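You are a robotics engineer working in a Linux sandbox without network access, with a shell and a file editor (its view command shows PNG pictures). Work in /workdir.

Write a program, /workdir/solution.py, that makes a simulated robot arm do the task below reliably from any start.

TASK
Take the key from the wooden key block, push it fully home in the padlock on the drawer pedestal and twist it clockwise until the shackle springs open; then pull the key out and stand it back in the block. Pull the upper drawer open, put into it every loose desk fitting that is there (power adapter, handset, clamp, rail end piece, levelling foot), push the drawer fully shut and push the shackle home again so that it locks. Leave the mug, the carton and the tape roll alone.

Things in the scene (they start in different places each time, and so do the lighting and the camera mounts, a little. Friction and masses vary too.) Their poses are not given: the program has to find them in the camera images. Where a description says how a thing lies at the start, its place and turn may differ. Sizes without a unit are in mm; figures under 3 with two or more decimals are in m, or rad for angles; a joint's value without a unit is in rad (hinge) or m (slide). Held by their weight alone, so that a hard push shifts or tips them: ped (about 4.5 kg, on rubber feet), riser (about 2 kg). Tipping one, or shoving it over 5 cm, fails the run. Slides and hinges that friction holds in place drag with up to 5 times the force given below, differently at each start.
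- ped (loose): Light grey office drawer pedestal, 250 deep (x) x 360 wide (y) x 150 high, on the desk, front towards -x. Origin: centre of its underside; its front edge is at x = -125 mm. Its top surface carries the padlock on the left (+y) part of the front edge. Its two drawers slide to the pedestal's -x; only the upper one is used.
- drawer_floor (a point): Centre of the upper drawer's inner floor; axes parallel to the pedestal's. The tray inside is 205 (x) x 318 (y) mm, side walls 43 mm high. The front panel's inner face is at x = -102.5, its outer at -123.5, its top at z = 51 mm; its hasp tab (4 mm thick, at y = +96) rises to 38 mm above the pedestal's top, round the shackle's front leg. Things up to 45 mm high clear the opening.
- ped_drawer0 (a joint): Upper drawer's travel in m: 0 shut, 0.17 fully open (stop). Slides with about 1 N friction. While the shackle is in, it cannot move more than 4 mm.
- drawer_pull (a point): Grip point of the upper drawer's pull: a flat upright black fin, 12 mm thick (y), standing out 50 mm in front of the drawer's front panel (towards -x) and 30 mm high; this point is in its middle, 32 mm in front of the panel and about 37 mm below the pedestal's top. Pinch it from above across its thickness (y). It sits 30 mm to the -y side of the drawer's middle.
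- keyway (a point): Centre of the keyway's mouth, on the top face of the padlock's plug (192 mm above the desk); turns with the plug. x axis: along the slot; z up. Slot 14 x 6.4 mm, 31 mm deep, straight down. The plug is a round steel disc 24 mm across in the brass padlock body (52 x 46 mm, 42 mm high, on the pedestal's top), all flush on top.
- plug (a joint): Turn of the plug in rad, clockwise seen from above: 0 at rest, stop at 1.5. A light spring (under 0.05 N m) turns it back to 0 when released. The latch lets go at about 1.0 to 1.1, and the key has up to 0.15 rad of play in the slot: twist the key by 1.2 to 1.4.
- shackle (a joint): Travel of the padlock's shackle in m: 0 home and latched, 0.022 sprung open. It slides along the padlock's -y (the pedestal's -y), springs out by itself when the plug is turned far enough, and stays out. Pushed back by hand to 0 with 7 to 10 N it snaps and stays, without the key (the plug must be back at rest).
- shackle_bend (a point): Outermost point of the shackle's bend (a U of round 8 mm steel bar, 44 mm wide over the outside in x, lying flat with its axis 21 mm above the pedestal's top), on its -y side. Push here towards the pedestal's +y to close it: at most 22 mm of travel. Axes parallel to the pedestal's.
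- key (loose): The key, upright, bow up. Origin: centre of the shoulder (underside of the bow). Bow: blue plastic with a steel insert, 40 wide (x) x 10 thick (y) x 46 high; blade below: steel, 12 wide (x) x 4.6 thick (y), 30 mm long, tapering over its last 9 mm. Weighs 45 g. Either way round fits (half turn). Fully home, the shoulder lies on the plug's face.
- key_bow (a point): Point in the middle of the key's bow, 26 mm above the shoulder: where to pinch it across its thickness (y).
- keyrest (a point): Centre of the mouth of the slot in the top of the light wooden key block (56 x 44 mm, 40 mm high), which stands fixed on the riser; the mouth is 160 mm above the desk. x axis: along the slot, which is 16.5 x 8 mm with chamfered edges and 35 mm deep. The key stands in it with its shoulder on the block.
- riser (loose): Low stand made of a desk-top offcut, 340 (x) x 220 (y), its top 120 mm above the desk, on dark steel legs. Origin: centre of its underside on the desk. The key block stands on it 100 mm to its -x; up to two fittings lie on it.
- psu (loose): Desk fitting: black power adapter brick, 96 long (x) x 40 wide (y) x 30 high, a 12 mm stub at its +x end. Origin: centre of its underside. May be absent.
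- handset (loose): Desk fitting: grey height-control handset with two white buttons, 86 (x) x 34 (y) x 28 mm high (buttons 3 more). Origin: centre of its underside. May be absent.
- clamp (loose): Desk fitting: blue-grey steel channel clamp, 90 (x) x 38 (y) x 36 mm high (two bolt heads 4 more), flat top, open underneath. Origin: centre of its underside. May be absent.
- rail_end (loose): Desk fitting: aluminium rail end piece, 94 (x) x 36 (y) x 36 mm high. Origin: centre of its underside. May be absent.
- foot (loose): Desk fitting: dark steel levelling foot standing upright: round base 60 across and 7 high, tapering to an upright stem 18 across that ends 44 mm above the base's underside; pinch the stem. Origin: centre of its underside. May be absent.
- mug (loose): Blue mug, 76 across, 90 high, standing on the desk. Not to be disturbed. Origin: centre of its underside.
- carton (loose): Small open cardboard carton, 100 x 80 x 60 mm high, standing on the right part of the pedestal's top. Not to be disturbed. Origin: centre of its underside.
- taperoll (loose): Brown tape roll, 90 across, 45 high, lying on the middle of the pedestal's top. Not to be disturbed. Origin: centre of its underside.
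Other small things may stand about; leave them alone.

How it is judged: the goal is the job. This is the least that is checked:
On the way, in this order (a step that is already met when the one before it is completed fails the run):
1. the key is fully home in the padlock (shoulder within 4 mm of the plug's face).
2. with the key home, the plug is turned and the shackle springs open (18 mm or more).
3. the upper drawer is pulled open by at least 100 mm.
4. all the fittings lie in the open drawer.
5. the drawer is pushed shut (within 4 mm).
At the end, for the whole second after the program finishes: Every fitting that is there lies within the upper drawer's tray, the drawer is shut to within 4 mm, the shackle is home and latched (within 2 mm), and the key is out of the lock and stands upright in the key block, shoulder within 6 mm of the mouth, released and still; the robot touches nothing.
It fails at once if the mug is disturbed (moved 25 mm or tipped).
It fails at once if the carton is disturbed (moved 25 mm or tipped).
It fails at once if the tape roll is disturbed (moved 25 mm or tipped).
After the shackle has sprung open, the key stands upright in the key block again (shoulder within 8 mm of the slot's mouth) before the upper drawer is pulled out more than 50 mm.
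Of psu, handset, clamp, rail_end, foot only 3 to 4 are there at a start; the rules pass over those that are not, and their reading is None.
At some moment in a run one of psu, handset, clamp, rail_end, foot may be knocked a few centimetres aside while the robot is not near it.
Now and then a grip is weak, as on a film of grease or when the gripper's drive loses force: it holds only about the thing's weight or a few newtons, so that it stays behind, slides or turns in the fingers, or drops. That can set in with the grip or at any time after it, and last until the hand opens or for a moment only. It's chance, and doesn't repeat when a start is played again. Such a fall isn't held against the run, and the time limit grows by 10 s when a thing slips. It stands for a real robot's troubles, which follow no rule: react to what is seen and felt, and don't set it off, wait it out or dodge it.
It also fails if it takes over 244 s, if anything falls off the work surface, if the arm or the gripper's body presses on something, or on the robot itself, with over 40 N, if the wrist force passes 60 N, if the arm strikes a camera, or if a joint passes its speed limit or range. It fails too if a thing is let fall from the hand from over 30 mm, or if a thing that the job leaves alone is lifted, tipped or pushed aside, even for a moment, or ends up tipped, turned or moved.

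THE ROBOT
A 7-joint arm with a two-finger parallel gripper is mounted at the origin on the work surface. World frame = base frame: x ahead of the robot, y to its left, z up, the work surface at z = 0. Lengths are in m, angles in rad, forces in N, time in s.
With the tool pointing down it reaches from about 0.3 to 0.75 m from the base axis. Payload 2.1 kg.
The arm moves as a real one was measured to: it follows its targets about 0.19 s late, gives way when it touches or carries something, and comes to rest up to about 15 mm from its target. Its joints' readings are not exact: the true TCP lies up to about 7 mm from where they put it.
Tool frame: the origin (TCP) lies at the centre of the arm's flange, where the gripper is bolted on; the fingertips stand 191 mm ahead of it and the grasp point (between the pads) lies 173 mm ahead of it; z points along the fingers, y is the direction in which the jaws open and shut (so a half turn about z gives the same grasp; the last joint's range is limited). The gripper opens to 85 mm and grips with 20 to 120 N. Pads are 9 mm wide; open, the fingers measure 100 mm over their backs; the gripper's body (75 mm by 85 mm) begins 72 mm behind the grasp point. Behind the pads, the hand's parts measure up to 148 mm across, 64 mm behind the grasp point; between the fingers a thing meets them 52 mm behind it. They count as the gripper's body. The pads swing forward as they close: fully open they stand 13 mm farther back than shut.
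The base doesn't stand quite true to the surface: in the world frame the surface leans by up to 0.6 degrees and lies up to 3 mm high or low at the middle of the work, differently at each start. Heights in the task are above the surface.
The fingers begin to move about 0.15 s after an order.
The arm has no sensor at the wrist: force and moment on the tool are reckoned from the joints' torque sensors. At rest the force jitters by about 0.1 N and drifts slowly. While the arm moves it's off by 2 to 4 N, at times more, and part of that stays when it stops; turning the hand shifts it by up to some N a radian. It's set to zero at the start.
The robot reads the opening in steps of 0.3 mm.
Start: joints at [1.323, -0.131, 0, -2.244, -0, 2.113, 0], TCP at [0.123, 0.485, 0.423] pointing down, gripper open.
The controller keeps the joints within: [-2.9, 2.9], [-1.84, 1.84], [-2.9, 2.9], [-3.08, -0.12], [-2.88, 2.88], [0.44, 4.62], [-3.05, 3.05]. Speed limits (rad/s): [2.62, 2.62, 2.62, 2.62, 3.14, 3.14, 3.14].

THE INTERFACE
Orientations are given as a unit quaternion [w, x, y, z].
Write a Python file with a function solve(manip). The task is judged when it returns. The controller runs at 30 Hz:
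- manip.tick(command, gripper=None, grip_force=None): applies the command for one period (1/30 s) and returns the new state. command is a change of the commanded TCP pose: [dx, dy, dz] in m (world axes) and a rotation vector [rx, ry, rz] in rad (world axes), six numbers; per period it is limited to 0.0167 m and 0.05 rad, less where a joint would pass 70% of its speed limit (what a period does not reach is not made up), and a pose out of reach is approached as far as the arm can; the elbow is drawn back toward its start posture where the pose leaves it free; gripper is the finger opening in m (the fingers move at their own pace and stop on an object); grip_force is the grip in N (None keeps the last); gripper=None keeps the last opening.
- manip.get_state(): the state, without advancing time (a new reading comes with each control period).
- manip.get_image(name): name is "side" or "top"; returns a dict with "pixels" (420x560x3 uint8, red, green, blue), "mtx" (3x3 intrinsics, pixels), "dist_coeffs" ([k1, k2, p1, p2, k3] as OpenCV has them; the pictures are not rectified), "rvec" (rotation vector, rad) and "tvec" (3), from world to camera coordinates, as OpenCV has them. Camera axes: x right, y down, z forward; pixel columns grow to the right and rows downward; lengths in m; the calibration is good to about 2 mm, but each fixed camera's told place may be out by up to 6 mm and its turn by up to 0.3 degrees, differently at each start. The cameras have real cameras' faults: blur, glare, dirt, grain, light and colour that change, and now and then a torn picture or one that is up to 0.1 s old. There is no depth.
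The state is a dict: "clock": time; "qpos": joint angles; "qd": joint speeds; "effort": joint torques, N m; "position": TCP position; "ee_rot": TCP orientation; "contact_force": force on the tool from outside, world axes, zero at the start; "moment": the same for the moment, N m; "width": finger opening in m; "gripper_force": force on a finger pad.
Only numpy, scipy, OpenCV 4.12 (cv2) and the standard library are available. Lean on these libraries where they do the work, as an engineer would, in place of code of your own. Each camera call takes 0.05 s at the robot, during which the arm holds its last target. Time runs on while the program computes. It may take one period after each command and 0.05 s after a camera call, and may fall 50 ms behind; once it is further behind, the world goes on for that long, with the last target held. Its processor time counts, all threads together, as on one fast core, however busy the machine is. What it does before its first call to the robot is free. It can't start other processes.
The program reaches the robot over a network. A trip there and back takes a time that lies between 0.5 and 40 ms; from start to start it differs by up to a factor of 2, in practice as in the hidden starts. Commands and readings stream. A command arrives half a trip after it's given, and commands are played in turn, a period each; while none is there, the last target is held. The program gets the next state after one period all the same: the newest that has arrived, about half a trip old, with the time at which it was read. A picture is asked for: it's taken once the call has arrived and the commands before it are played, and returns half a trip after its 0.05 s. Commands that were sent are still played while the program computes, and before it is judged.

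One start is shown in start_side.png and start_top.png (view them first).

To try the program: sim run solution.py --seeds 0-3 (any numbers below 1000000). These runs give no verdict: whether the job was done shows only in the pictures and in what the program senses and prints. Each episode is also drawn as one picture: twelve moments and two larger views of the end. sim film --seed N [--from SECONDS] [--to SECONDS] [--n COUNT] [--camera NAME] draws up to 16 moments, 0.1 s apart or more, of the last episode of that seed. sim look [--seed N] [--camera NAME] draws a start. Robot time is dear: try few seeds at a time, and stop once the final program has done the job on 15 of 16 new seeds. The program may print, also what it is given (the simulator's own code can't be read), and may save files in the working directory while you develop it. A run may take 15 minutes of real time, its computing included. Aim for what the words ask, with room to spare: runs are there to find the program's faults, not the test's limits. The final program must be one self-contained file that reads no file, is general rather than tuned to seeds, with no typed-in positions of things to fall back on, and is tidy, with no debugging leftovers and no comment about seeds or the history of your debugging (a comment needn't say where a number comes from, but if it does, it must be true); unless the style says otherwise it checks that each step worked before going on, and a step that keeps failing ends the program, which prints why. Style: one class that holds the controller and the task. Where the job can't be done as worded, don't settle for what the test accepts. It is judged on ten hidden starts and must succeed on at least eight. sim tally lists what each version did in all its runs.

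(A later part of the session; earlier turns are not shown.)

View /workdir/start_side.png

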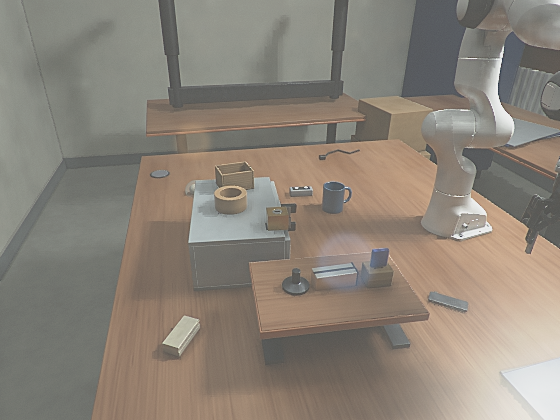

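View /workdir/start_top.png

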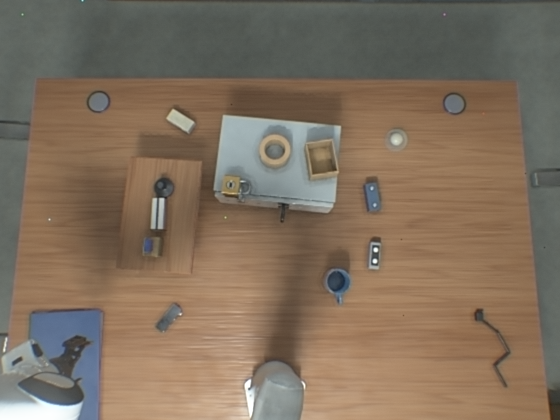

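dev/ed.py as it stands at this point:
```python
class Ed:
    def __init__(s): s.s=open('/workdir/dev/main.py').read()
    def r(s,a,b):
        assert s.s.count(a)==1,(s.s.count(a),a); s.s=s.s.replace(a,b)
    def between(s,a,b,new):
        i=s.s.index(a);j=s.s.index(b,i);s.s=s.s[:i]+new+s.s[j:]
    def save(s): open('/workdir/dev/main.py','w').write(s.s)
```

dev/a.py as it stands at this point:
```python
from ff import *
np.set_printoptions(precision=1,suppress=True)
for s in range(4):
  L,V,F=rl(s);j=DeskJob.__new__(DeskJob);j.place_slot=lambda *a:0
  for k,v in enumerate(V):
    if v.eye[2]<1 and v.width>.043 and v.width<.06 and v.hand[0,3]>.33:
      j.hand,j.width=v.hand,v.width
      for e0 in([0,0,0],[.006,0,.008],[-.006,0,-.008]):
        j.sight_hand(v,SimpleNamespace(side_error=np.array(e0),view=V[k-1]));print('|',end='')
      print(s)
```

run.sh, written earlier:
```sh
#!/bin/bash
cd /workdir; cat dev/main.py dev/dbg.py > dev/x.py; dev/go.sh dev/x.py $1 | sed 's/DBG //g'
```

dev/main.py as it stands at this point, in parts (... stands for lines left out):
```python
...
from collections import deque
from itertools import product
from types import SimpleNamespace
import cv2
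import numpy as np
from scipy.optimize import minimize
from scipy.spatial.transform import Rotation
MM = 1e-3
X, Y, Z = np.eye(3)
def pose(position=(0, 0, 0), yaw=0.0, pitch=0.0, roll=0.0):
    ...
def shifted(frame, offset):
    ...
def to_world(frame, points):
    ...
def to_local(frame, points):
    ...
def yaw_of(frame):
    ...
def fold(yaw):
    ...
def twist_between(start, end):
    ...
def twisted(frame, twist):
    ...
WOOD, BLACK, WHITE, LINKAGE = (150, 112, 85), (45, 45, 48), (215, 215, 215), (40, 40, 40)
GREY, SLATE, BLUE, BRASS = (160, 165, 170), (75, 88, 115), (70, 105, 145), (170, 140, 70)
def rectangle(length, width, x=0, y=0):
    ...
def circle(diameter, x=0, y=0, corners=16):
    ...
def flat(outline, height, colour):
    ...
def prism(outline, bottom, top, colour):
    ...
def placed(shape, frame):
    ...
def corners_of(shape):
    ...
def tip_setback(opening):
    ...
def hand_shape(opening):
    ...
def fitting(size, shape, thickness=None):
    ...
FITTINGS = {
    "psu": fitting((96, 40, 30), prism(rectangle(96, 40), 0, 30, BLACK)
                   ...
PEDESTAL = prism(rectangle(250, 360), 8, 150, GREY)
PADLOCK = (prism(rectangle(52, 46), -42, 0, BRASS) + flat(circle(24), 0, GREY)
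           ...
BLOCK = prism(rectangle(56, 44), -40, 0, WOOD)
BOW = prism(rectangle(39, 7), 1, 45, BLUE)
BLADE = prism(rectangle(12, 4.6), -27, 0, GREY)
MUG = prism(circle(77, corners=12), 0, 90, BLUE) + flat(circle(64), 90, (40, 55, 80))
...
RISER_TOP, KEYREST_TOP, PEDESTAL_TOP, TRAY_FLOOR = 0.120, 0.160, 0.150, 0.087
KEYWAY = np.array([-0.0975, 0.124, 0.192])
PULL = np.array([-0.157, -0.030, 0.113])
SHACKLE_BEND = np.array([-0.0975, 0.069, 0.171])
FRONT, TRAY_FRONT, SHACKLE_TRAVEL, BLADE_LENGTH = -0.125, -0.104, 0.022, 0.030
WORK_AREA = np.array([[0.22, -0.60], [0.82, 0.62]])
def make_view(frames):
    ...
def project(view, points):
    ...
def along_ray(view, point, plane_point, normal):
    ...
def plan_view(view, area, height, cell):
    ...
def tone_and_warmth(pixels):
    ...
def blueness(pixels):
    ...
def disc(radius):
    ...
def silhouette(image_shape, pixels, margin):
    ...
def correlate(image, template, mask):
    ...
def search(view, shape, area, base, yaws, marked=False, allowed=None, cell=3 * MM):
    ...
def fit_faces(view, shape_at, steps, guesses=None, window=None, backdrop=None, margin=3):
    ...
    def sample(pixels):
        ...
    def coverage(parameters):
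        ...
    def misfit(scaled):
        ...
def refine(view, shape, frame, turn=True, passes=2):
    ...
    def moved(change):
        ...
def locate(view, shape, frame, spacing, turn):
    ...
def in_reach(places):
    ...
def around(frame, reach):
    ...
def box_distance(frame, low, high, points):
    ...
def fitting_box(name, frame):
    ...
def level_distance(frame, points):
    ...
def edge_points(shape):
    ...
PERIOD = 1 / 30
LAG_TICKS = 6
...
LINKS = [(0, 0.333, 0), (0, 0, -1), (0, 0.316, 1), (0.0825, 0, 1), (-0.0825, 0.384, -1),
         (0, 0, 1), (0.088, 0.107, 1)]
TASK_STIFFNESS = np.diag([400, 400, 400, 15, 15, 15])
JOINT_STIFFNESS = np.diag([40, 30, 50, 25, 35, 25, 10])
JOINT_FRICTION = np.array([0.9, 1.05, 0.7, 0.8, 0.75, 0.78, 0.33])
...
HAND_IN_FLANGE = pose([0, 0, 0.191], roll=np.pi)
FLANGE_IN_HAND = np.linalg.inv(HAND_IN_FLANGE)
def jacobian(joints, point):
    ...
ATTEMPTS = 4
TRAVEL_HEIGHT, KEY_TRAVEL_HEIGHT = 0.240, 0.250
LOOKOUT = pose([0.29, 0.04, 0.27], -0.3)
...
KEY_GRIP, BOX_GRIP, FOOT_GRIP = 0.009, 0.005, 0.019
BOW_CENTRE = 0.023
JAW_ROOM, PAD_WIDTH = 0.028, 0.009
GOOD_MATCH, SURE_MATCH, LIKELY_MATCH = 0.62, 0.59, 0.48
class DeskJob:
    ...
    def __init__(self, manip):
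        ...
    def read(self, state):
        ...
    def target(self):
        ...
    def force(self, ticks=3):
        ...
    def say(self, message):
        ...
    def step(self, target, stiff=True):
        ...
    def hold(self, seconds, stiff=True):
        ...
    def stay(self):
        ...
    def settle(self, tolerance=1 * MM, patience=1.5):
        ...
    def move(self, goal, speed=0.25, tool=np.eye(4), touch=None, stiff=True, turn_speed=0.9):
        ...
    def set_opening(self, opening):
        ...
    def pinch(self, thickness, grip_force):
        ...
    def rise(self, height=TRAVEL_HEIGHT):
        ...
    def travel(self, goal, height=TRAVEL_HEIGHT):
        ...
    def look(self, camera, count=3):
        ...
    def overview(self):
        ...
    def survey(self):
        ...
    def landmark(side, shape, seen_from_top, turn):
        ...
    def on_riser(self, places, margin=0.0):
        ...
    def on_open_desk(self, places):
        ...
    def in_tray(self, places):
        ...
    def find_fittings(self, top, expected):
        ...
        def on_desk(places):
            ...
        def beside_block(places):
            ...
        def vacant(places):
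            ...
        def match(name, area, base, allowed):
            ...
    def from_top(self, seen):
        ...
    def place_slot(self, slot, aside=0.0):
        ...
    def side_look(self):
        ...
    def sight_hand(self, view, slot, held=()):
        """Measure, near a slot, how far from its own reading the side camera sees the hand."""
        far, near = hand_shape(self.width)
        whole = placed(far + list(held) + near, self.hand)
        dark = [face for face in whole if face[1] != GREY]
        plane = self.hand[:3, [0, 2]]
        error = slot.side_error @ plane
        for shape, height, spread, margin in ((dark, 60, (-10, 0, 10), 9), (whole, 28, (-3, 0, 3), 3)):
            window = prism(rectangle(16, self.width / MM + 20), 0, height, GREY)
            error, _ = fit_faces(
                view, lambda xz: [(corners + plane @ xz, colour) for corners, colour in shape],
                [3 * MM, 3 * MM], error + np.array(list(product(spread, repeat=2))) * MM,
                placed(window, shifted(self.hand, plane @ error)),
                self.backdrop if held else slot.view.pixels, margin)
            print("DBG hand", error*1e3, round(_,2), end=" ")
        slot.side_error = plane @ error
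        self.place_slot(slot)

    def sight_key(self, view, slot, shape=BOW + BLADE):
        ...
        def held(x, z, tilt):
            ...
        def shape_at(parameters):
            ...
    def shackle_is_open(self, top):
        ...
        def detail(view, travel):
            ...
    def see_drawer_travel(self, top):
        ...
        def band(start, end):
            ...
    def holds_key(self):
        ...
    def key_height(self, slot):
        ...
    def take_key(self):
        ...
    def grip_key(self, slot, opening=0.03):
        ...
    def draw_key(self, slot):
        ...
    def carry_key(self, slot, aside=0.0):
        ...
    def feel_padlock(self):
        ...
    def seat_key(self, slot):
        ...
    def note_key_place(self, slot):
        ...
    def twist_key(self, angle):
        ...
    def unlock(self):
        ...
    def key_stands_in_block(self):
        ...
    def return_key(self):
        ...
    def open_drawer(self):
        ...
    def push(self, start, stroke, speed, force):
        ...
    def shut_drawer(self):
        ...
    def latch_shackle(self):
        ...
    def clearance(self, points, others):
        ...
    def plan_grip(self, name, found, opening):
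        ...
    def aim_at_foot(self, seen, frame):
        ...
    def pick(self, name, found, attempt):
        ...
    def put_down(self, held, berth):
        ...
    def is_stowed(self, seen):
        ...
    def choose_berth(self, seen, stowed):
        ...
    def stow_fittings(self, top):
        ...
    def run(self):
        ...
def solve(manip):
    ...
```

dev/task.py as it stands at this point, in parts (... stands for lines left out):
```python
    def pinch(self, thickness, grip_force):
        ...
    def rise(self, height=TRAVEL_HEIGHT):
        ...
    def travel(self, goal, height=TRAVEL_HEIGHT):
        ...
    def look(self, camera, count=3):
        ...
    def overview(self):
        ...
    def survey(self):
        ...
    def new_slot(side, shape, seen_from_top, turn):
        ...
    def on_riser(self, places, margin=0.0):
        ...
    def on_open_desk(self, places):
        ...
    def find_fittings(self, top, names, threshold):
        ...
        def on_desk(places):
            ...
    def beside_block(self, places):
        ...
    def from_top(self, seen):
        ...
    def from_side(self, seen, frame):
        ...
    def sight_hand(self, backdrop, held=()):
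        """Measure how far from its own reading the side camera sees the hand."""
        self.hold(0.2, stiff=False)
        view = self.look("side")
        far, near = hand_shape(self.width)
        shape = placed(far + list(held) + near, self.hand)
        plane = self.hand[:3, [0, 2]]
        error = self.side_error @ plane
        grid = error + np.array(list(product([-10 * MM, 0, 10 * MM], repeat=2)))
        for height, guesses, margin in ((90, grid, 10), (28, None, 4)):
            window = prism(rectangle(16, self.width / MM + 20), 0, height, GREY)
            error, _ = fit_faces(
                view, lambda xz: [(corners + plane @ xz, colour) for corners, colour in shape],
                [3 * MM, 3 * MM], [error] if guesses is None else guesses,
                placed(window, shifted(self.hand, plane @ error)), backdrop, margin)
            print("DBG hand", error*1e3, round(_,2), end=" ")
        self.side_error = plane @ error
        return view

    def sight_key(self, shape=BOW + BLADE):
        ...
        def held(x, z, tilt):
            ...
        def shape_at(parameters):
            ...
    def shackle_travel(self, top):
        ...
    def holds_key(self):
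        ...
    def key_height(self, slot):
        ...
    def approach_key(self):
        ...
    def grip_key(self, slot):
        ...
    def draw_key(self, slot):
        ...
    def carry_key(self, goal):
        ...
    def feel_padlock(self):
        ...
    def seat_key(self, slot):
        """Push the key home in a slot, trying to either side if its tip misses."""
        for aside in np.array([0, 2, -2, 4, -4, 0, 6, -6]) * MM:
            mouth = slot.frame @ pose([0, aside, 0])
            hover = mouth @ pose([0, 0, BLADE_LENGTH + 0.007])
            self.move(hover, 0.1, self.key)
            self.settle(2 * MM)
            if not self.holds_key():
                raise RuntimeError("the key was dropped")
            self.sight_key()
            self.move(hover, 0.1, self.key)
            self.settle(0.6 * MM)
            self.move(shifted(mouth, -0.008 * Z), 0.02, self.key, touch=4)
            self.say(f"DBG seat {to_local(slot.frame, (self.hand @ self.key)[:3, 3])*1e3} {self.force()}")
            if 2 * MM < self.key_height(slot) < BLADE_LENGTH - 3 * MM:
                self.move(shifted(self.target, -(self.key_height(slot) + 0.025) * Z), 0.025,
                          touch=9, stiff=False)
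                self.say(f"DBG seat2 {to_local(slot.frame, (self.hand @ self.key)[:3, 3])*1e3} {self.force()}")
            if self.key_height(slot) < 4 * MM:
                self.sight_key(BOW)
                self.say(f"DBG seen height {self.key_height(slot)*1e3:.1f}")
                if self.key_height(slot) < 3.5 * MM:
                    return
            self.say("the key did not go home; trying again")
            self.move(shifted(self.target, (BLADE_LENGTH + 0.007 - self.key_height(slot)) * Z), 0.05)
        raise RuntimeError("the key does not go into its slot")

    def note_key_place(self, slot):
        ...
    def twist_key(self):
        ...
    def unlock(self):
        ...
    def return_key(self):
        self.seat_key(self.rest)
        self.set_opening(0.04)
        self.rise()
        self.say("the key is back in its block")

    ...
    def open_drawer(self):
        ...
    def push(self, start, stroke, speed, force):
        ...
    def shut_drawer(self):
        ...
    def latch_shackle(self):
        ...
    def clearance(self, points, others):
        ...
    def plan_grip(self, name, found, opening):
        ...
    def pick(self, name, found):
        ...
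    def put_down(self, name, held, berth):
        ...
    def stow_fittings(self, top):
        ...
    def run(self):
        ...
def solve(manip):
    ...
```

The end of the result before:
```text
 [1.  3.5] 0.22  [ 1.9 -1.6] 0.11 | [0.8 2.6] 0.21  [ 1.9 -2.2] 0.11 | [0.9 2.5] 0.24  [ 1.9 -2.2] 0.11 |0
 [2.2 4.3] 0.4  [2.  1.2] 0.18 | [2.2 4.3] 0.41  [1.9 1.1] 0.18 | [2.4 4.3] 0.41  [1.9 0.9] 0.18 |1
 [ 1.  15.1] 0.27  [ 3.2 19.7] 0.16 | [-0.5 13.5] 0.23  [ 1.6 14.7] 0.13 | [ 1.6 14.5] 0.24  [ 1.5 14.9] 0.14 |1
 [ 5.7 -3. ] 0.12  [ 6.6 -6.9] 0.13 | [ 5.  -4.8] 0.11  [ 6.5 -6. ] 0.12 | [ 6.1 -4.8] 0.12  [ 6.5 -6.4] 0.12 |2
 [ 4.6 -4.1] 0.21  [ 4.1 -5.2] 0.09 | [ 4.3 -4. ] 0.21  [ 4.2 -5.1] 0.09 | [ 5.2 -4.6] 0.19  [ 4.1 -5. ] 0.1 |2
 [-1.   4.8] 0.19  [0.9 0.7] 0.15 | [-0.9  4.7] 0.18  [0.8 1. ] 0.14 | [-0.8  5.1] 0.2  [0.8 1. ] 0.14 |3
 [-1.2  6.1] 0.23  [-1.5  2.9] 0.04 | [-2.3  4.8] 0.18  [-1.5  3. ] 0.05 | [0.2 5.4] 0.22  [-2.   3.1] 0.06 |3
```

```bash
cd /workdir; python3 - <<'E'
import sys;sys.path.insert(0,'dev')
from ed import *; e=Ed()
e.r("(dark, 60, (-10, 0, 10), 9), (whole, 28, (-3, 0, 3), 3)","(dark, 40, (-12, -6, 0, 6, 12), 8), (whole, 36, (-3, 0, 3), 4)")
e.r("rectangle(16, self.width / MM + 20), 0, height, GREY)","rectangle(16, 14, 0, self.width / MM / 2 + 7), 0, height, GREY)")
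e.save()
E
python3 dev/a.py | sed 's/DBG hand//g'
```

```text
 [4.  3.8] 0.16  [2.9 3.6] 0.12 | [3.7 2.4] 0.24  [3.  3.4] 0.12 | [3.4 3.9] 0.16  [3.  3.5] 0.12 |0
 [3.8 4. ] 0.3  [1.9 2.7] 0.19 | [3.8 4. ] 0.28  [1.9 2.7] 0.19 | [3.4 4. ] 0.28  [1.9 2.5] 0.19 |1
 [-0.   1.3] 0.27  [0.7 1.4] 0.26 | [-1.8  8.9] 0.27  [0.4 1. ] 0.26 | [0.7 1. ] 0.37  [0.7 1.4] 0.26 |1
 [ 7.  -2.9] 0.17  [ 6.7 -4. ] 0.11 | [ 6.8 -2.9] 0.16  [ 6.7 -3.9] 0.11 | [ 6.9 -2.1] 0.13  [ 6.7 -3.9] 0.11 |2
 [ 4.1 -4.6] 0.14  [ 4.3 -4. ] 0.09 | [ 4.1 -4.6] 0.16  [ 4.5 -4. ] 0.09 | [ 4.3 -4.6] 0.12  [ 4.3 -4. ] 0.09 |2
 [2.1 0.8] 0.29  [1.4 1.1] 0.1 | [2.  0.8] 0.29  [1.4 1.2] 0.1 | [2.1 0.5] 0.3  [1.4 1.2] 0.1 |3
 [-1.4  3.6] 0.1  [-1.8  3.3] 0.07 | [-2.  5.] 0.12  [-1.5  3.7] 0.06 | [-1.5  4.1] 0.08  [-1.7  3.7] 0.07 |3
```

```bash
cd /workdir; cat > dev/flt.sh <<'E'
grep -v -e "grip off" -e "pinch" -e "seen height" -e "key is back" -e "drawer is shut" | sed -E 's/^ *(.?(psu|foot|clamp|handset|rail_end) 0.*)(\[ *[0-9.]+ s\] plan)/    \3/' | awk '/^seed/{printf "\n%s\n",$0;next}{gsub(/ +/," ");printf "%s",$0}END{print ""}'
E
dev/run.sh 30-37 > /tmp/log1; bash dev/flt.sh < /tmp/log1
```

```text

seed 30: ran (122.45 s, 8.78 s of it while the program computed)
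 peaks: {'wrist_N': 19.26, 'joint_speed': 0.44} clamp 0.86 [ 631. -303. 0.] rail_end 0.86 [482. 397. 120.] handset 0.82 [ 391. -411. 0.] [ 0.8 s] fittings seen: clamp, rail_end, handset [ 10.2 s] slot aside 5.7 vs top [ 8.8 7.3 -5.5] [ 13.5 s] key [ 1.1 15.8 1.6] 0.10 w 8.1 hand [2.9 5.9] 0.26 hand [3.9 5.1] 0.16 [ 17.6 s] key [-1.7 15.8 0.1] 0.16 w 8.1 [ 21.1 s] feel True True -2.9 [ 22.4 s] key [-1.8 12.6 -1.9] 0.15 w 7.8 [ 26.7 s] seat [1.1 0.7 1. ] [0.1 0.9 3.5] [ 27.1 s] key [-1.6 12.5 0.5] 0.15 w 7.8 [ 27.1 s] slot aside 0.9 vs top [10.2 5.3 -0.4] [ 32.2 s] key [-1.3 12.4 -1. ] 0.15 w 7.8 shackle 0.03 0.93 [ 35.0 s] the shackle is open hand [10.4 11. ] 0.13 hand [ 9.7 10.4] 0.07 [ 36.4 s] key [-0.4 12.3 0.4] 0.10 w 7.8 [ 38.0 s] key [ 0.1 12.8 2. ] 0.10 w 7.8 [ 41.7 s] seat [2.6 1.6 4.3] [-0.4 -0.4 3.6] [ 42.1 s] key [-0.4 8.9 -5. ] 0.13 w 7.8 [ 42.1 s] slot aside 1.9 vs top [ 8.2 9.1 -5.3] [ 44.0 s] stands 0.6 -0.03 1.11 drawer 0.26 153 felt 155 [ 54.9 s] the drawer is open by 153 mm [ 54.9 s] plan clamp [0. 0. 0. 0.] room 38 -> 38 [ 60.6 s] landing 6.3 [ 67.9 s] put [-0.9 -0.6 3.7] w 35.9 [ 71.4 s] plan rail_end [0. 0. 0. 0.] room 26 -> 26 [ 76.3 s] landing 6.8 [ 83.4 s] put [1.1 2.2 2.7] w 33.9 [ 86.9 s] plan handset [0. 0. 0. 0.] room 66 -> 66 [ 92.4 s] landing 3.9 [100.0 s] put [-1.6 -0.8 2. ] w 31.7 rail_end 0.88 [538. 95. 87.] handset 0.88 [535. -56. 87.] clamp 0.88 [ 536. -127. 87.] (foot 0.49 [556. -60. 87.]) [103.5 s] all the fittings lie in the drawer [111.3 s] push [-129.6 16. 129.6] [-8.9 3.1 4.7] [118.3 s] push [-97. 61.3 162. ] [ -3.7 -17.8 2.8] shackle 0.98 0.01 [121.1 s] the shackle is latched
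seed 31: ran (137.32 s, 9.25 s of it while the program computed)
 peaks: {'wrist_N': 17.75, 'joint_speed': 0.5} clamp 0.79 [ 541. -375. 0.] foot 0.72 [597. 397. 120.] rail_end 0.71 [516. 391. 120.] handset 0.71 [ 451. -375. 0.] (psu 0.57 [531. 385. 120.]) [ 0.9 s] fittings seen: clamp, foot, rail_end, handset [ 10.6 s] slot aside 1.5 vs top [-6.1 1.5 0.6] [ 11.4 s] key [ 1.4 15.9 -0.9] 0.15 w 8.1 hand [-4.3 6.7] 0.25 hand [-4.4 5.7] 0.17 [ 15.8 s] key [ 0.8 14.8 0.7] 0.19 w 8.1 [ 19.5 s] feel True True 0.3 [ 20.8 s] key [ 0.7 15.5 1.3] 0.11 w 8.1 [ 24.3 s] seat [-0.2 0.3 1.6] [ 0.2 -0.6 4.6] [ 24.8 s] key [-0.2 15.7 -0.5] 0.15 w 8.1 [ 24.8 s] slot aside 0.4 vs top [-3. 2.2 2.2] [ 29.9 s] key [ 0.3 16.3 1.4] 0.16 w 8.1 shackle -0.21 0.52 [ 32.8 s] the shackle is open hand [1.7 9. ] 0.2 hand [2. 8.2] 0.11 [ 34.3 s] key [ 0.3 16.5 0.2] 0.15 w 8.1 [ 36.0 s] key [ 0.4 16.4 -1.2] 0.16 w 8.1 [ 39.0 s] seat [0.5 0.2 0.9] [-1. -3.2 3.2] [ 39.5 s] key [ 0.3 17.5 -1.2] 0.15 w 8.1 [ 39.5 s] slot aside 0.7 vs top [-7.2 2.2 2.3] [ 41.3 s] stands 1.8 -0.03 0.98 drawer 0.21 158 felt 156 [ 52.2 s] the drawer is open by 158 mm [ 52.2 s] plan foot [0. 0. 0. 0.] room 37 -> 37 hand [-3.9 9.4] 0.15 hand [-3.8 9.3] 0.1 [ 56.8 s] foot aim [ 1.1 -0. 3.8] [ 65.6 s] put [-0.6 1.6 -3.1] w 15.6 [ 69.0 s] plan clamp [0. 0. 0. 0.] room 44 -> 44 [ 74.8 s] landing 2.0 [ 82.0 s] put [-1.6 -0.8 1.2] w 36.1 [ 85.6 s] plan handset [0. 0. 0. 0.] room 78 -> 78 [ 91.2 s] landing 0.6 [ 98.7 s] put [-2.1 -1.3 1. ] w 31.7 [102.2 s] plan rail_end [0. 0. 0. 0.] room 26 -> 26 [107.1 s] landing 4.9 [114.3 s] put [-1.2 2.1 2.7] w 33.9 rail_end 0.89 [545. -10. 87.] clamp 0.88 [ 547. -162. 87.] handset 0.87 [545. -91. 87.] foot 0.86 [545. 65. 87.] [117.7 s] all the fittings lie in the drawer [126.2 s] push [-129.1 16.7 129.1] [-10.1 -1.5 4.1] [133.1 s] push [-97.1 62. 161.2] [ -0.1 -19.9 -1.8] shackle 0.95 -0.08 [136.0 s] the shackle is latched
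seed 32: ran (134.07 s, 8.99 s of it while the program computed)
 peaks: {'wrist_N': 20.52, 'joint_speed': 0.46} foot 0.85 [546. 366. 120.] handset 0.79 [ 403. -345. 0.] clamp 0.79 [ 499. -369. 0.] (rail_end 0.59 [ 499. -366. 0.]) [ 0.8 s] fittings seen: foot, handset, clamp [ 9.9 s] slot aside -2.7 vs top [ 6. -2.9 0.1] [ 13.5 s] key [-1.1 12.7 0.6] 0.15 w 8.1 hand [0.3 2.8] 0.11 hand [-0.2 2.5] 0.05 [ 17.4 s] key [-0.5 13.5 1.3] 0.07 w 8.1 [ 20.8 s] feel True True -3.2 [ 22.2 s] key [-1. 13.3 0.6] 0.07 w 8.1 [ 25.9 s] seat [0.3 0.4 1.1] [-3.3 1.3 3.8] [ 26.3 s] key [-1.8 11.3 0.2] 0.08 w 8.1 [ 26.3 s] slot aside 0.5 vs top [ 4.9 -5.6 0.8] [ 31.5 s] key [-1.2 13.2 -1.1] 0.08 w 8.1 shackle -0.20 0.84 [ 34.2 s] the shackle is open hand [3. 4.7] 0.17 hand [3.6 4.6] 0.1 [ 35.5 s] key [-1.3 13.6 -0.5] 0.16 w 8.1 [ 36.9 s] key [-1.2 14. -0.8] 0.21 w 8.1 [ 40.8 s] seat [-0.1 -0.3 -1.4] [-2.3 0.7 3.7] [ 41.2 s] key [-1.2 13. -1.4] 0.12 w 8.1 [ 41.2 s] slot aside -0.2 vs top [ 5.1 -3.1 1.4] [ 43.0 s] stands -1.1 -0.02 0.98 drawer 0.19 154 felt 156 [ 53.7 s] the drawer is open by 154 mm [ 53.7 s] plan foot [0. 0. 0. 0.] room 36 -> 36 hand [0.8 4.7] 0.13 hand [0.7 5.3] 0.07 [ 57.6 s] foot aim [-1.3 -0. 2.6] [ 65.7 s] put [ 0.8 1.6 -1.3] w 15.6 [ 69.2 s] plan clamp [0. 0. 0. 0.] room 48 -> 48 [ 74.7 s] landing 4.7 [ 78.4 s] the clamp slipped from the fingers [ 80.8 s] plan handset [0. 0. 0. 0.] room 34 -> 34 [ 86.0 s] landing 3.4 [ 93.4 s] put [-2.7 -1.2 3.2] w 31.7 [ 97.0 s] plan clamp [0. 0. 0. 0.] room 128 -> 128 [102.3 s] landing 4.7 [110.0 s] put [-1.2 -2.3 3.8] w 36.1 clamp 0.83 [548. -23. 87.] handset 0.81 [543. -89. 87.] foot 0.79 [550. 139. 87.] [113.4 s] all the fittings lie in the drawer [122.4 s] push [-129.1 16.6 128.4] [-13.7 3.1 4.6] [129.9 s] push [-98.3 61.7 160.8] [ -7.9 -17.3 3.2] shackle 0.86 -0.01 [132.8 s] the shackle is latched
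seed 33: ran (135.48 s, 9.34 s of it while the program computed)
 peaks: {'wrist_N': 20.39, 'joint_speed': 0.45} handset 0.87 [ 487. -390. 0.] clamp 0.81 [ 640. -300. 0.] rail_end 0.76 [477. 410. 120.] foot 0.73 [561. 404. 120.] [ 0.8 s] fittings seen: handset, clamp, rail_end, foot [ 10.4 s] slot aside 1.2 vs top [ 3. 1.2 -3.9] [ 11.3 s] key [ 1.3 15.8 -0.6] 0.10 w 8.1 hand [-4.1 -2.4] 0.09 hand [-4.3 -2.7] 0.03 [ 15.4 s] key [ 1.1 16.6 2.1] 0.06 w 8.1 [ 19.1 s] feel True True 1.1 [ 20.4 s] key [ 0.8 15.3 0.4] 0.07 w 8.1 [ 24.2 s] seat [1. 0.7 0.3] [ 0.4 -0.4 3.4] [ 24.7 s] key [-0.2 12.7 -0.3] 0.06 w 8.1 [ 24.7 s] slot aside 0.7 vs top [ 4.2 2.9 -1.4] [ 29.8 s] key [ 0. 13.4 0.2] 0.05 w 8.1 shackle -0.07 0.92 [ 32.5 s] the shackle is open hand [1.1 2.5] 0.12 hand [0.9 1.6] 0.05 [ 33.9 s] key [ 0. 14.7 2.2] 0.10 w 8.1 [ 35.7 s] key [ 0.4 14.4 -0.2] 0.20 w 8.1 [ 39.8 s] seat [1. 0.9 2.2] [ 0.2 -1.2 4.6] [ 40.2 s] key [ 1.3 14.1 -0.7] 0.08 w 8.1 [ 40.2 s] slot aside 1.5 vs top [ 3.7 2.7 -3. ] [ 42.1 s] stands 0.9 -0.02 0.98 drawer 0.24 155 felt 157 [ 52.7 s] the drawer is open by 155 mm [ 52.7 s] plan handset [0. 0. 0. 0.] room 69 -> 69 [ 58.1 s] landing 5.7 [ 65.3 s] put [-0.3 -0.7 3.1] w 31.7 [ 68.7 s] plan clamp [0. 0. 0. 0.] room 73 -> 73 [ 74.4 s] landing 5.0 [ 81.9 s] put [-2.3 -1.3 2.7] w 36.7 [ 85.3 s] plan rail_end [0. 0. 0. 0.] room 26 -> 26 [ 90.2 s] landing 6.3 [ 97.1 s] put [-0.9 1.2 3.8] w 33.9 [100.5 s] plan foot [0. 0. 0. 0.] room 36 -> 36 hand [-1.7 0.4] 0.12 hand [-1.8 0.6] 0.06 [104.8 s] foot aim [-2.4 -0. 0.6] [113.1 s] put [-1.6 1.7 0.5] w 15.0 handset 0.85 [497. -73. 87.] rail_end 0.84 [508. 150. 87.] foot 0.81 [503. 88. 87.] clamp 0.80 [500. -5. 87.] [116.4 s] all the fittings lie in the drawer [124.5 s] push [-130.4 16. 126.1] [-10.7 0.9 4.8] [131.3 s] push [-97. 61.6 161.5] [ -6.9 -18.7 5.9] shackle 0.90 -0.05 [134.2 s] the shackle is latched
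seed 34: ran (139.33 s, 8.76 s of it while the program computed)
 peaks: {'wrist_N': 18.66, 'joint_speed': 0.46} foot 0.84 [606. 329. 120.] clamp 0.80 [ 598. -375. 0.] psu 0.79 [ 412. -345. 0.] handset 0.69 [ 508. -348. 0.] (rail_end 0.58 [ 598. -372. 0.]) [ 0.8 s] fittings seen: foot, clamp, psu, handset [ 10.0 s] slot aside 5.9 vs top [ 4.3 5.9 -3.3] [ 13.3 s] key [-0.1 17.6 -0.3] 0.06 w 8.1 hand [-6.9 1.8] 0.15 hand [-6.3 0.5] 0.07 [ 17.4 s] key [-0.9 15. 1.2] 0.10 w 8.1 [ 21.1 s] feel True True 0.7 [ 22.2 s] key [-1. 16.8 0.8] 0.10 w 8.1 [ 25.3 s] seat [1.3 0.5 1.2] [0.9 1.1 3.3] [ 25.7 s] key [-1.1 16.4 0.7] 0.07 w 8.1 [ 25.7 s] slot aside 0.5 vs top [ 5.6 7.1 -1.3] [ 30.8 s] key [-1.2 16.5 0.1] 0.10 w 8.1 shackle -0.11 0.90 [ 33.4 s] the shackle is open hand [-3.3 3.3] 0.08 hand [-3.1 1.8] 0.03 [ 34.8 s] key [-1.2 16.4 0.7] 0.06 w 8.1 [ 36.2 s] key [-1. 16.7 -0.1] 0.06 w 8.1 [ 39.6 s] seat [0.6 0.3 4. ] [0.5 0.8 4.3] [ 40.5 s] seat2 [3.7 3.3 3.8] [-0.3 0.2 10.1] [ 41.0 s] key [-1.5 16.9 -0.2] 0.07 w 8.1 [ 41.0 s] slot aside 3.4 vs top [ 4.7 9.3 -1.7] [ 42.7 s] stands 0.3 -0.00 1.01 drawer 0.28 151 felt 153 [ 53.5 s] the drawer is open by 151 mm [ 53.5 s] plan foot [0. 0. 0. 0.] room 36 -> 36 hand [-4.8 5.9] 0.13 hand [-4.9 5.7] 0.13 [ 57.7 s] foot aim [ 0.8 -0. -0.7] [ 66.4 s] put [-0.4 0.7 -3. ] w 15.6 [ 69.8 s] plan clamp [0. 0. 0. 0.] room 44 -> 44 [ 75.8 s] landing 2.3 [ 83.3 s] put [-1. -0.9 1.2] w 36.1 [ 86.8 s] plan handset [0. 0. 0. 0.] room 41 -> 41 [ 92.5 s] landing 1.9 [ 99.8 s] put [-0.2 -1.7 0.8] w 31.7 [103.2 s] plan psu [0. 0. 0. 0.] room 28 -> 28 [108.6 s] landing 1.4 [116.4 s] put [-3.3 -1.1 1.4] w 37.5 handset 0.86 [537. -39. 87.] clamp 0.85 [ 543. -108. 87.] psu 0.82 [532. 28. 87.] foot 0.76 [529. 115. 87.] [119.9 s] all the fittings lie in the drawer [127.7 s] push [-129.4 14.4 128.8] [-11.2 -1.4 3.9] [135.2 s] push [-97.4 62. 161.2] [ -4.3 -16.6 1.9] shackle 0.99 -0.21 [138.0 s] the shackle is latched
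seed 35: ran (117.67 s, 8.2 s of it while the program computed)
 peaks: {'wrist_N': 18.66, 'joint_speed': 0.44} rail_end 0.89 [535. 388. 120.] clamp 0.80 [ 469. -285. 0.] psu 0.77 [ 562. -318. 0.] (handset 0.57 [ 472. -288. 0.]) [ 0.9 s] fittings seen: rail_end, clamp, psu [ 10.0 s] slot aside -0.1 vs top [ 2. 0.1 -0. ] [ 10.8 s] key [ 0.7 15.2 -0.6] 0.08 w 8.1 hand [-3.7 -2.6] 0.17 hand [-4. -3.1] 0.1 [ 14.8 s] key [-0.2 14.8 -0.3] 0.12 w 8.1 [ 18.4 s] feel True True 1.1 [ 19.8 s] key [-0.5 15. -0.1] 0.09 w 8.1 [ 22.3 s] seat [1.2 0.8 0. ] [-1. 0.1 3. ] [ 22.7 s] key [-1.5 14.3 -1.2] 0.13 w 8.1 [ 22.7 s] slot aside 1.0 vs top [4. 2.1 1.1] [ 27.9 s] key [-2.5 14.5 -0.9] 0.15 w 8.1 shackle 0.37 0.88 [ 30.6 s] the shackle is open hand [ 1.5 -0.1] 0.12 hand [ 1. -0.3] 0.06 [ 32.0 s] key [-1.9 14.9 1.4] 0.07 w 8.1 [ 33.8 s] key [-1.6 15. 0.5] 0.08 w 8.1 [ 37.4 s] seat [ 0.1 -0.2 1.9] [-2.4 1.6 3.6] [ 37.8 s] key [-1.6 14.6 -1.9] 0.11 w 8.1 [ 37.8 s] slot aside -0.0 vs top [-0.5 -0.2 -0.4] [ 39.6 s] stands 1.0 -0.02 1.11 drawer 0.28 156 felt 155 [ 50.6 s] the drawer is open by 156 mm [ 50.6 s] plan rail_end [0. 0. 0. 0.] room 26 -> 26 [ 55.2 s] landing 7.8 [ 62.0 s] put [-0.6 1.6 3.2] w 33.9 [ 65.5 s] plan clamp [0. 0. 0. 0.] room 22 -> 22 [ 70.8 s] landing 1.8 [ 77.9 s] put [-2.1 -0.6 2.2] w 35.9 [ 81.5 s] plan psu [0. 0. 0. 0.] room 61 -> 61 [ 87.3 s] landing 2.1 [ 94.6 s] put [-0.5 -1.7 1.7] w 37.5 rail_end 0.89 [542. 90. 87.] psu 0.87 [539. -65. 87.] clamp 0.86 [ 537. -133. 87.] [ 98.1 s] all the fittings lie in the drawer [106.6 s] push [-132. 13.6 127.5] [-12.3 0.9 4.5] [113.5 s] push [-96.7 61.4 161.8] [ -6.5 -16.8 2.8] shackle 0.97 -0.15 [116.4 s] the shackle is latched
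seed 36: ran (134.22 s, 9.04 s of it while the program computed)
 peaks: {'wrist_N': 19.0, 'joint_speed': 0.45} handset 0.82 [ 463. -309. 0.] rail_end 0.81 [475. 342. 120.] clamp 0.80 [ 571. -423. 0.] foot 0.74 [553. 324. 120.] (psu 0.58 [478. 339. 120.]) [ 0.8 s] fittings seen: handset, rail_end, clamp, foot [ 10.1 s] slot aside 3.5 vs top [ 4.6 3.5 -0.8] [ 11.0 s] key [ 2.2 16.4 0.7] 0.09 w 8.1 hand [-3.9 8.1] 0.14 hand [-3.5 7. ] 0.08 [ 15.1 s] key [ 1.7 15.6 1.4] 0.10 w 8.1 [ 18.4 s] feel True True 1.6 [ 19.8 s] key [ 1.4 16.6 0.5] 0.07 w 8.1 [ 23.1 s] seat [0.8 0.6 1. ] [-3. 1.2 4.3] [ 23.5 s] key [ 1.1 14.4 0.6] 0.12 w 8.1 [ 23.5 s] slot aside 0.7 vs top [6.2 5.7 0.4] [ 28.6 s] key [ 0.8 16.2 -0.2] 0.11 w 8.1 shackle 0.13 0.79 [ 31.4 s] the shackle is open hand [1.1 8.9] 0.19 hand [1.1 9.2] 0.08 [ 32.8 s] key [ 0.5 17. 2.8] 0.13 w 8.1 [ 34.5 s] key [ 0.8 16.1 -0.1] 0.15 w 8.1 [ 38.5 s] seat [1.4 0.9 1.5] [-3.6 -1. 3.9] [ 38.9 s] key [ 0.9 15.6 -0.9] 0.09 w 8.1 [ 38.9 s] slot aside 1.3 vs top [3.2 4.8 0.3] [ 40.7 s] stands 1.2 0.01 1.06 drawer 0.24 149 felt 152 [ 51.5 s] the drawer is open by 149 mm [ 51.5 s] plan handset [0. 0. 0. 0.] room 27 -> 27 [ 56.7 s] landing 5.7 [ 63.5 s] put [-0.6 -0.3 4.4] w 31.4 [ 67.0 s] plan rail_end [0. 0. 0. 0.] room 26 -> 26 [ 71.7 s] landing 5.5 [ 78.5 s] put [-1.1 1.6 4.2] w 33.9 [ 81.9 s] plan foot [0. 0. 0. 0.] room 36 -> 36 hand [-2.2 8.2] 0.19 hand [-2.1 9.9] 0.08 [ 85.7 s] foot aim [ 1.5 0. -0.9] [ 93.8 s] put [-0.3 2.2 -1. ] w 15.6 [ 97.2 s] plan clamp [0. 0. 0. 0.] room 174 -> 174 [103.3 s] landing 6.7 [110.8 s] put [-1.5 -1.6 4.1] w 36.1 clamp 0.88 [518. -86. 87.] rail_end 0.87 [517. 70. 87.] handset 0.84 [ 515. -153. 87.] foot 0.80 [518. 6. 87.] [114.3 s] all the fittings lie in the drawer [122.5 s] push [-132.1 14.7 126.8] [-11.8 0.3 3.9] [130.1 s] push [-96.9 61.5 161.5] [ -7.5 -17.2 1.6] shackle 0.94 -0.13 [132.9 s] the shackle is latched
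seed 37: ran (119.08 s, 8.18 s of it while the program computed)
 peaks: {'wrist_N': 19.46, 'joint_speed': 0.43} rail_end 0.78 [534. 332. 120.] clamp 0.75 [ 508. -411. 0.] handset 0.73 [ 412. -393. 0.] [ 0.8 s] fittings seen: rail_end, clamp, handset [ 10.8 s] slot aside 2.6 vs top [ 0.6 2.6 -3.7] [ 11.6 s] key [ 2.3 16.2 -0.1] 0.08 w 7.8 hand [-0.3 -0.1] 0.15 hand [-0.5 -0.5] 0.05 [ 15.7 s] key [ 2. 16.3 0.2] 0.09 w 7.8 [ 19.0 s] feel True True 0.1 [ 20.3 s] key [ 1.6 16.3 -0.5] 0.07 w 7.8 [ 23.9 s] seat [1. 0.5 0.9] [2.9 1.5 2.6] [ 24.4 s] key [ 1.2 14.6 -1. ] 0.09 w 7.8 [ 24.4 s] slot aside 0.5 vs top [0.5 3.3 2.4] [ 29.5 s] key [ 1.4 14.8 -1.2] 0.09 w 7.8 shackle -0.07 0.79 [ 32.2 s] the shackle is open hand [3. 3.9] 0.11 hand [3.3 2.4] 0.05 [ 33.6 s] key [ 1.3 14.8 1.5] 0.08 w 7.8 [ 35.4 s] key [ 1.1 15.1 0.1] 0.09 w 7.8 [ 38.9 s] seat [0.1 0.2 3.4] [0.9 1.5 3.8] [ 39.7 s] seat2 [2.2 1.9 3.2] [0. 0.3 9.7] [ 40.1 s] key [ 1.4 13.5 -0.9] 0.09 w 7.8 [ 40.1 s] slot aside 2.4 vs top [ 0.7 5.1 -2.5] [ 41.9 s] stands 0.3 -0.00 1.10 drawer 0.21 156 felt 156 [ 52.6 s] the drawer is open by 156 mm [ 52.6 s] plan rail_end [0. 0. 0. 0.] room 26 -> 26 [ 57.4 s] landing 3.0 [ 64.1 s] put [-0. 1.8 4.4] w 33.4 [ 67.4 s] plan clamp [0. 0. 0. 0.] room 52 -> 52 [ 73.2 s] landing 4.7 [ 80.5 s] put [-0.7 -1.2 1.2] w 36.1 [ 84.0 s] plan handset [0. 0. 0. 0.] room 70 -> 70 [ 89.5 s] landing 4.1 [ 96.7 s] put [-2.2 -1.1 0. ] w 31.4 handset 0.84 [ 509. -100. 87.] clamp 0.83 [ 509. -168. 87.] rail_end 0.78 [520. 57. 87.] [100.2 s] all the fittings lie in the drawer [108.0 s] push [-130.1 14.5 128.3] [-6.9 1.1 4.2] [115.0 s] push [-96.6 61.8 162.1] [ -2.4 -15.9 2.5] shackle 0.98 0.05 [117.8 s] the shackle is latched8 run
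```

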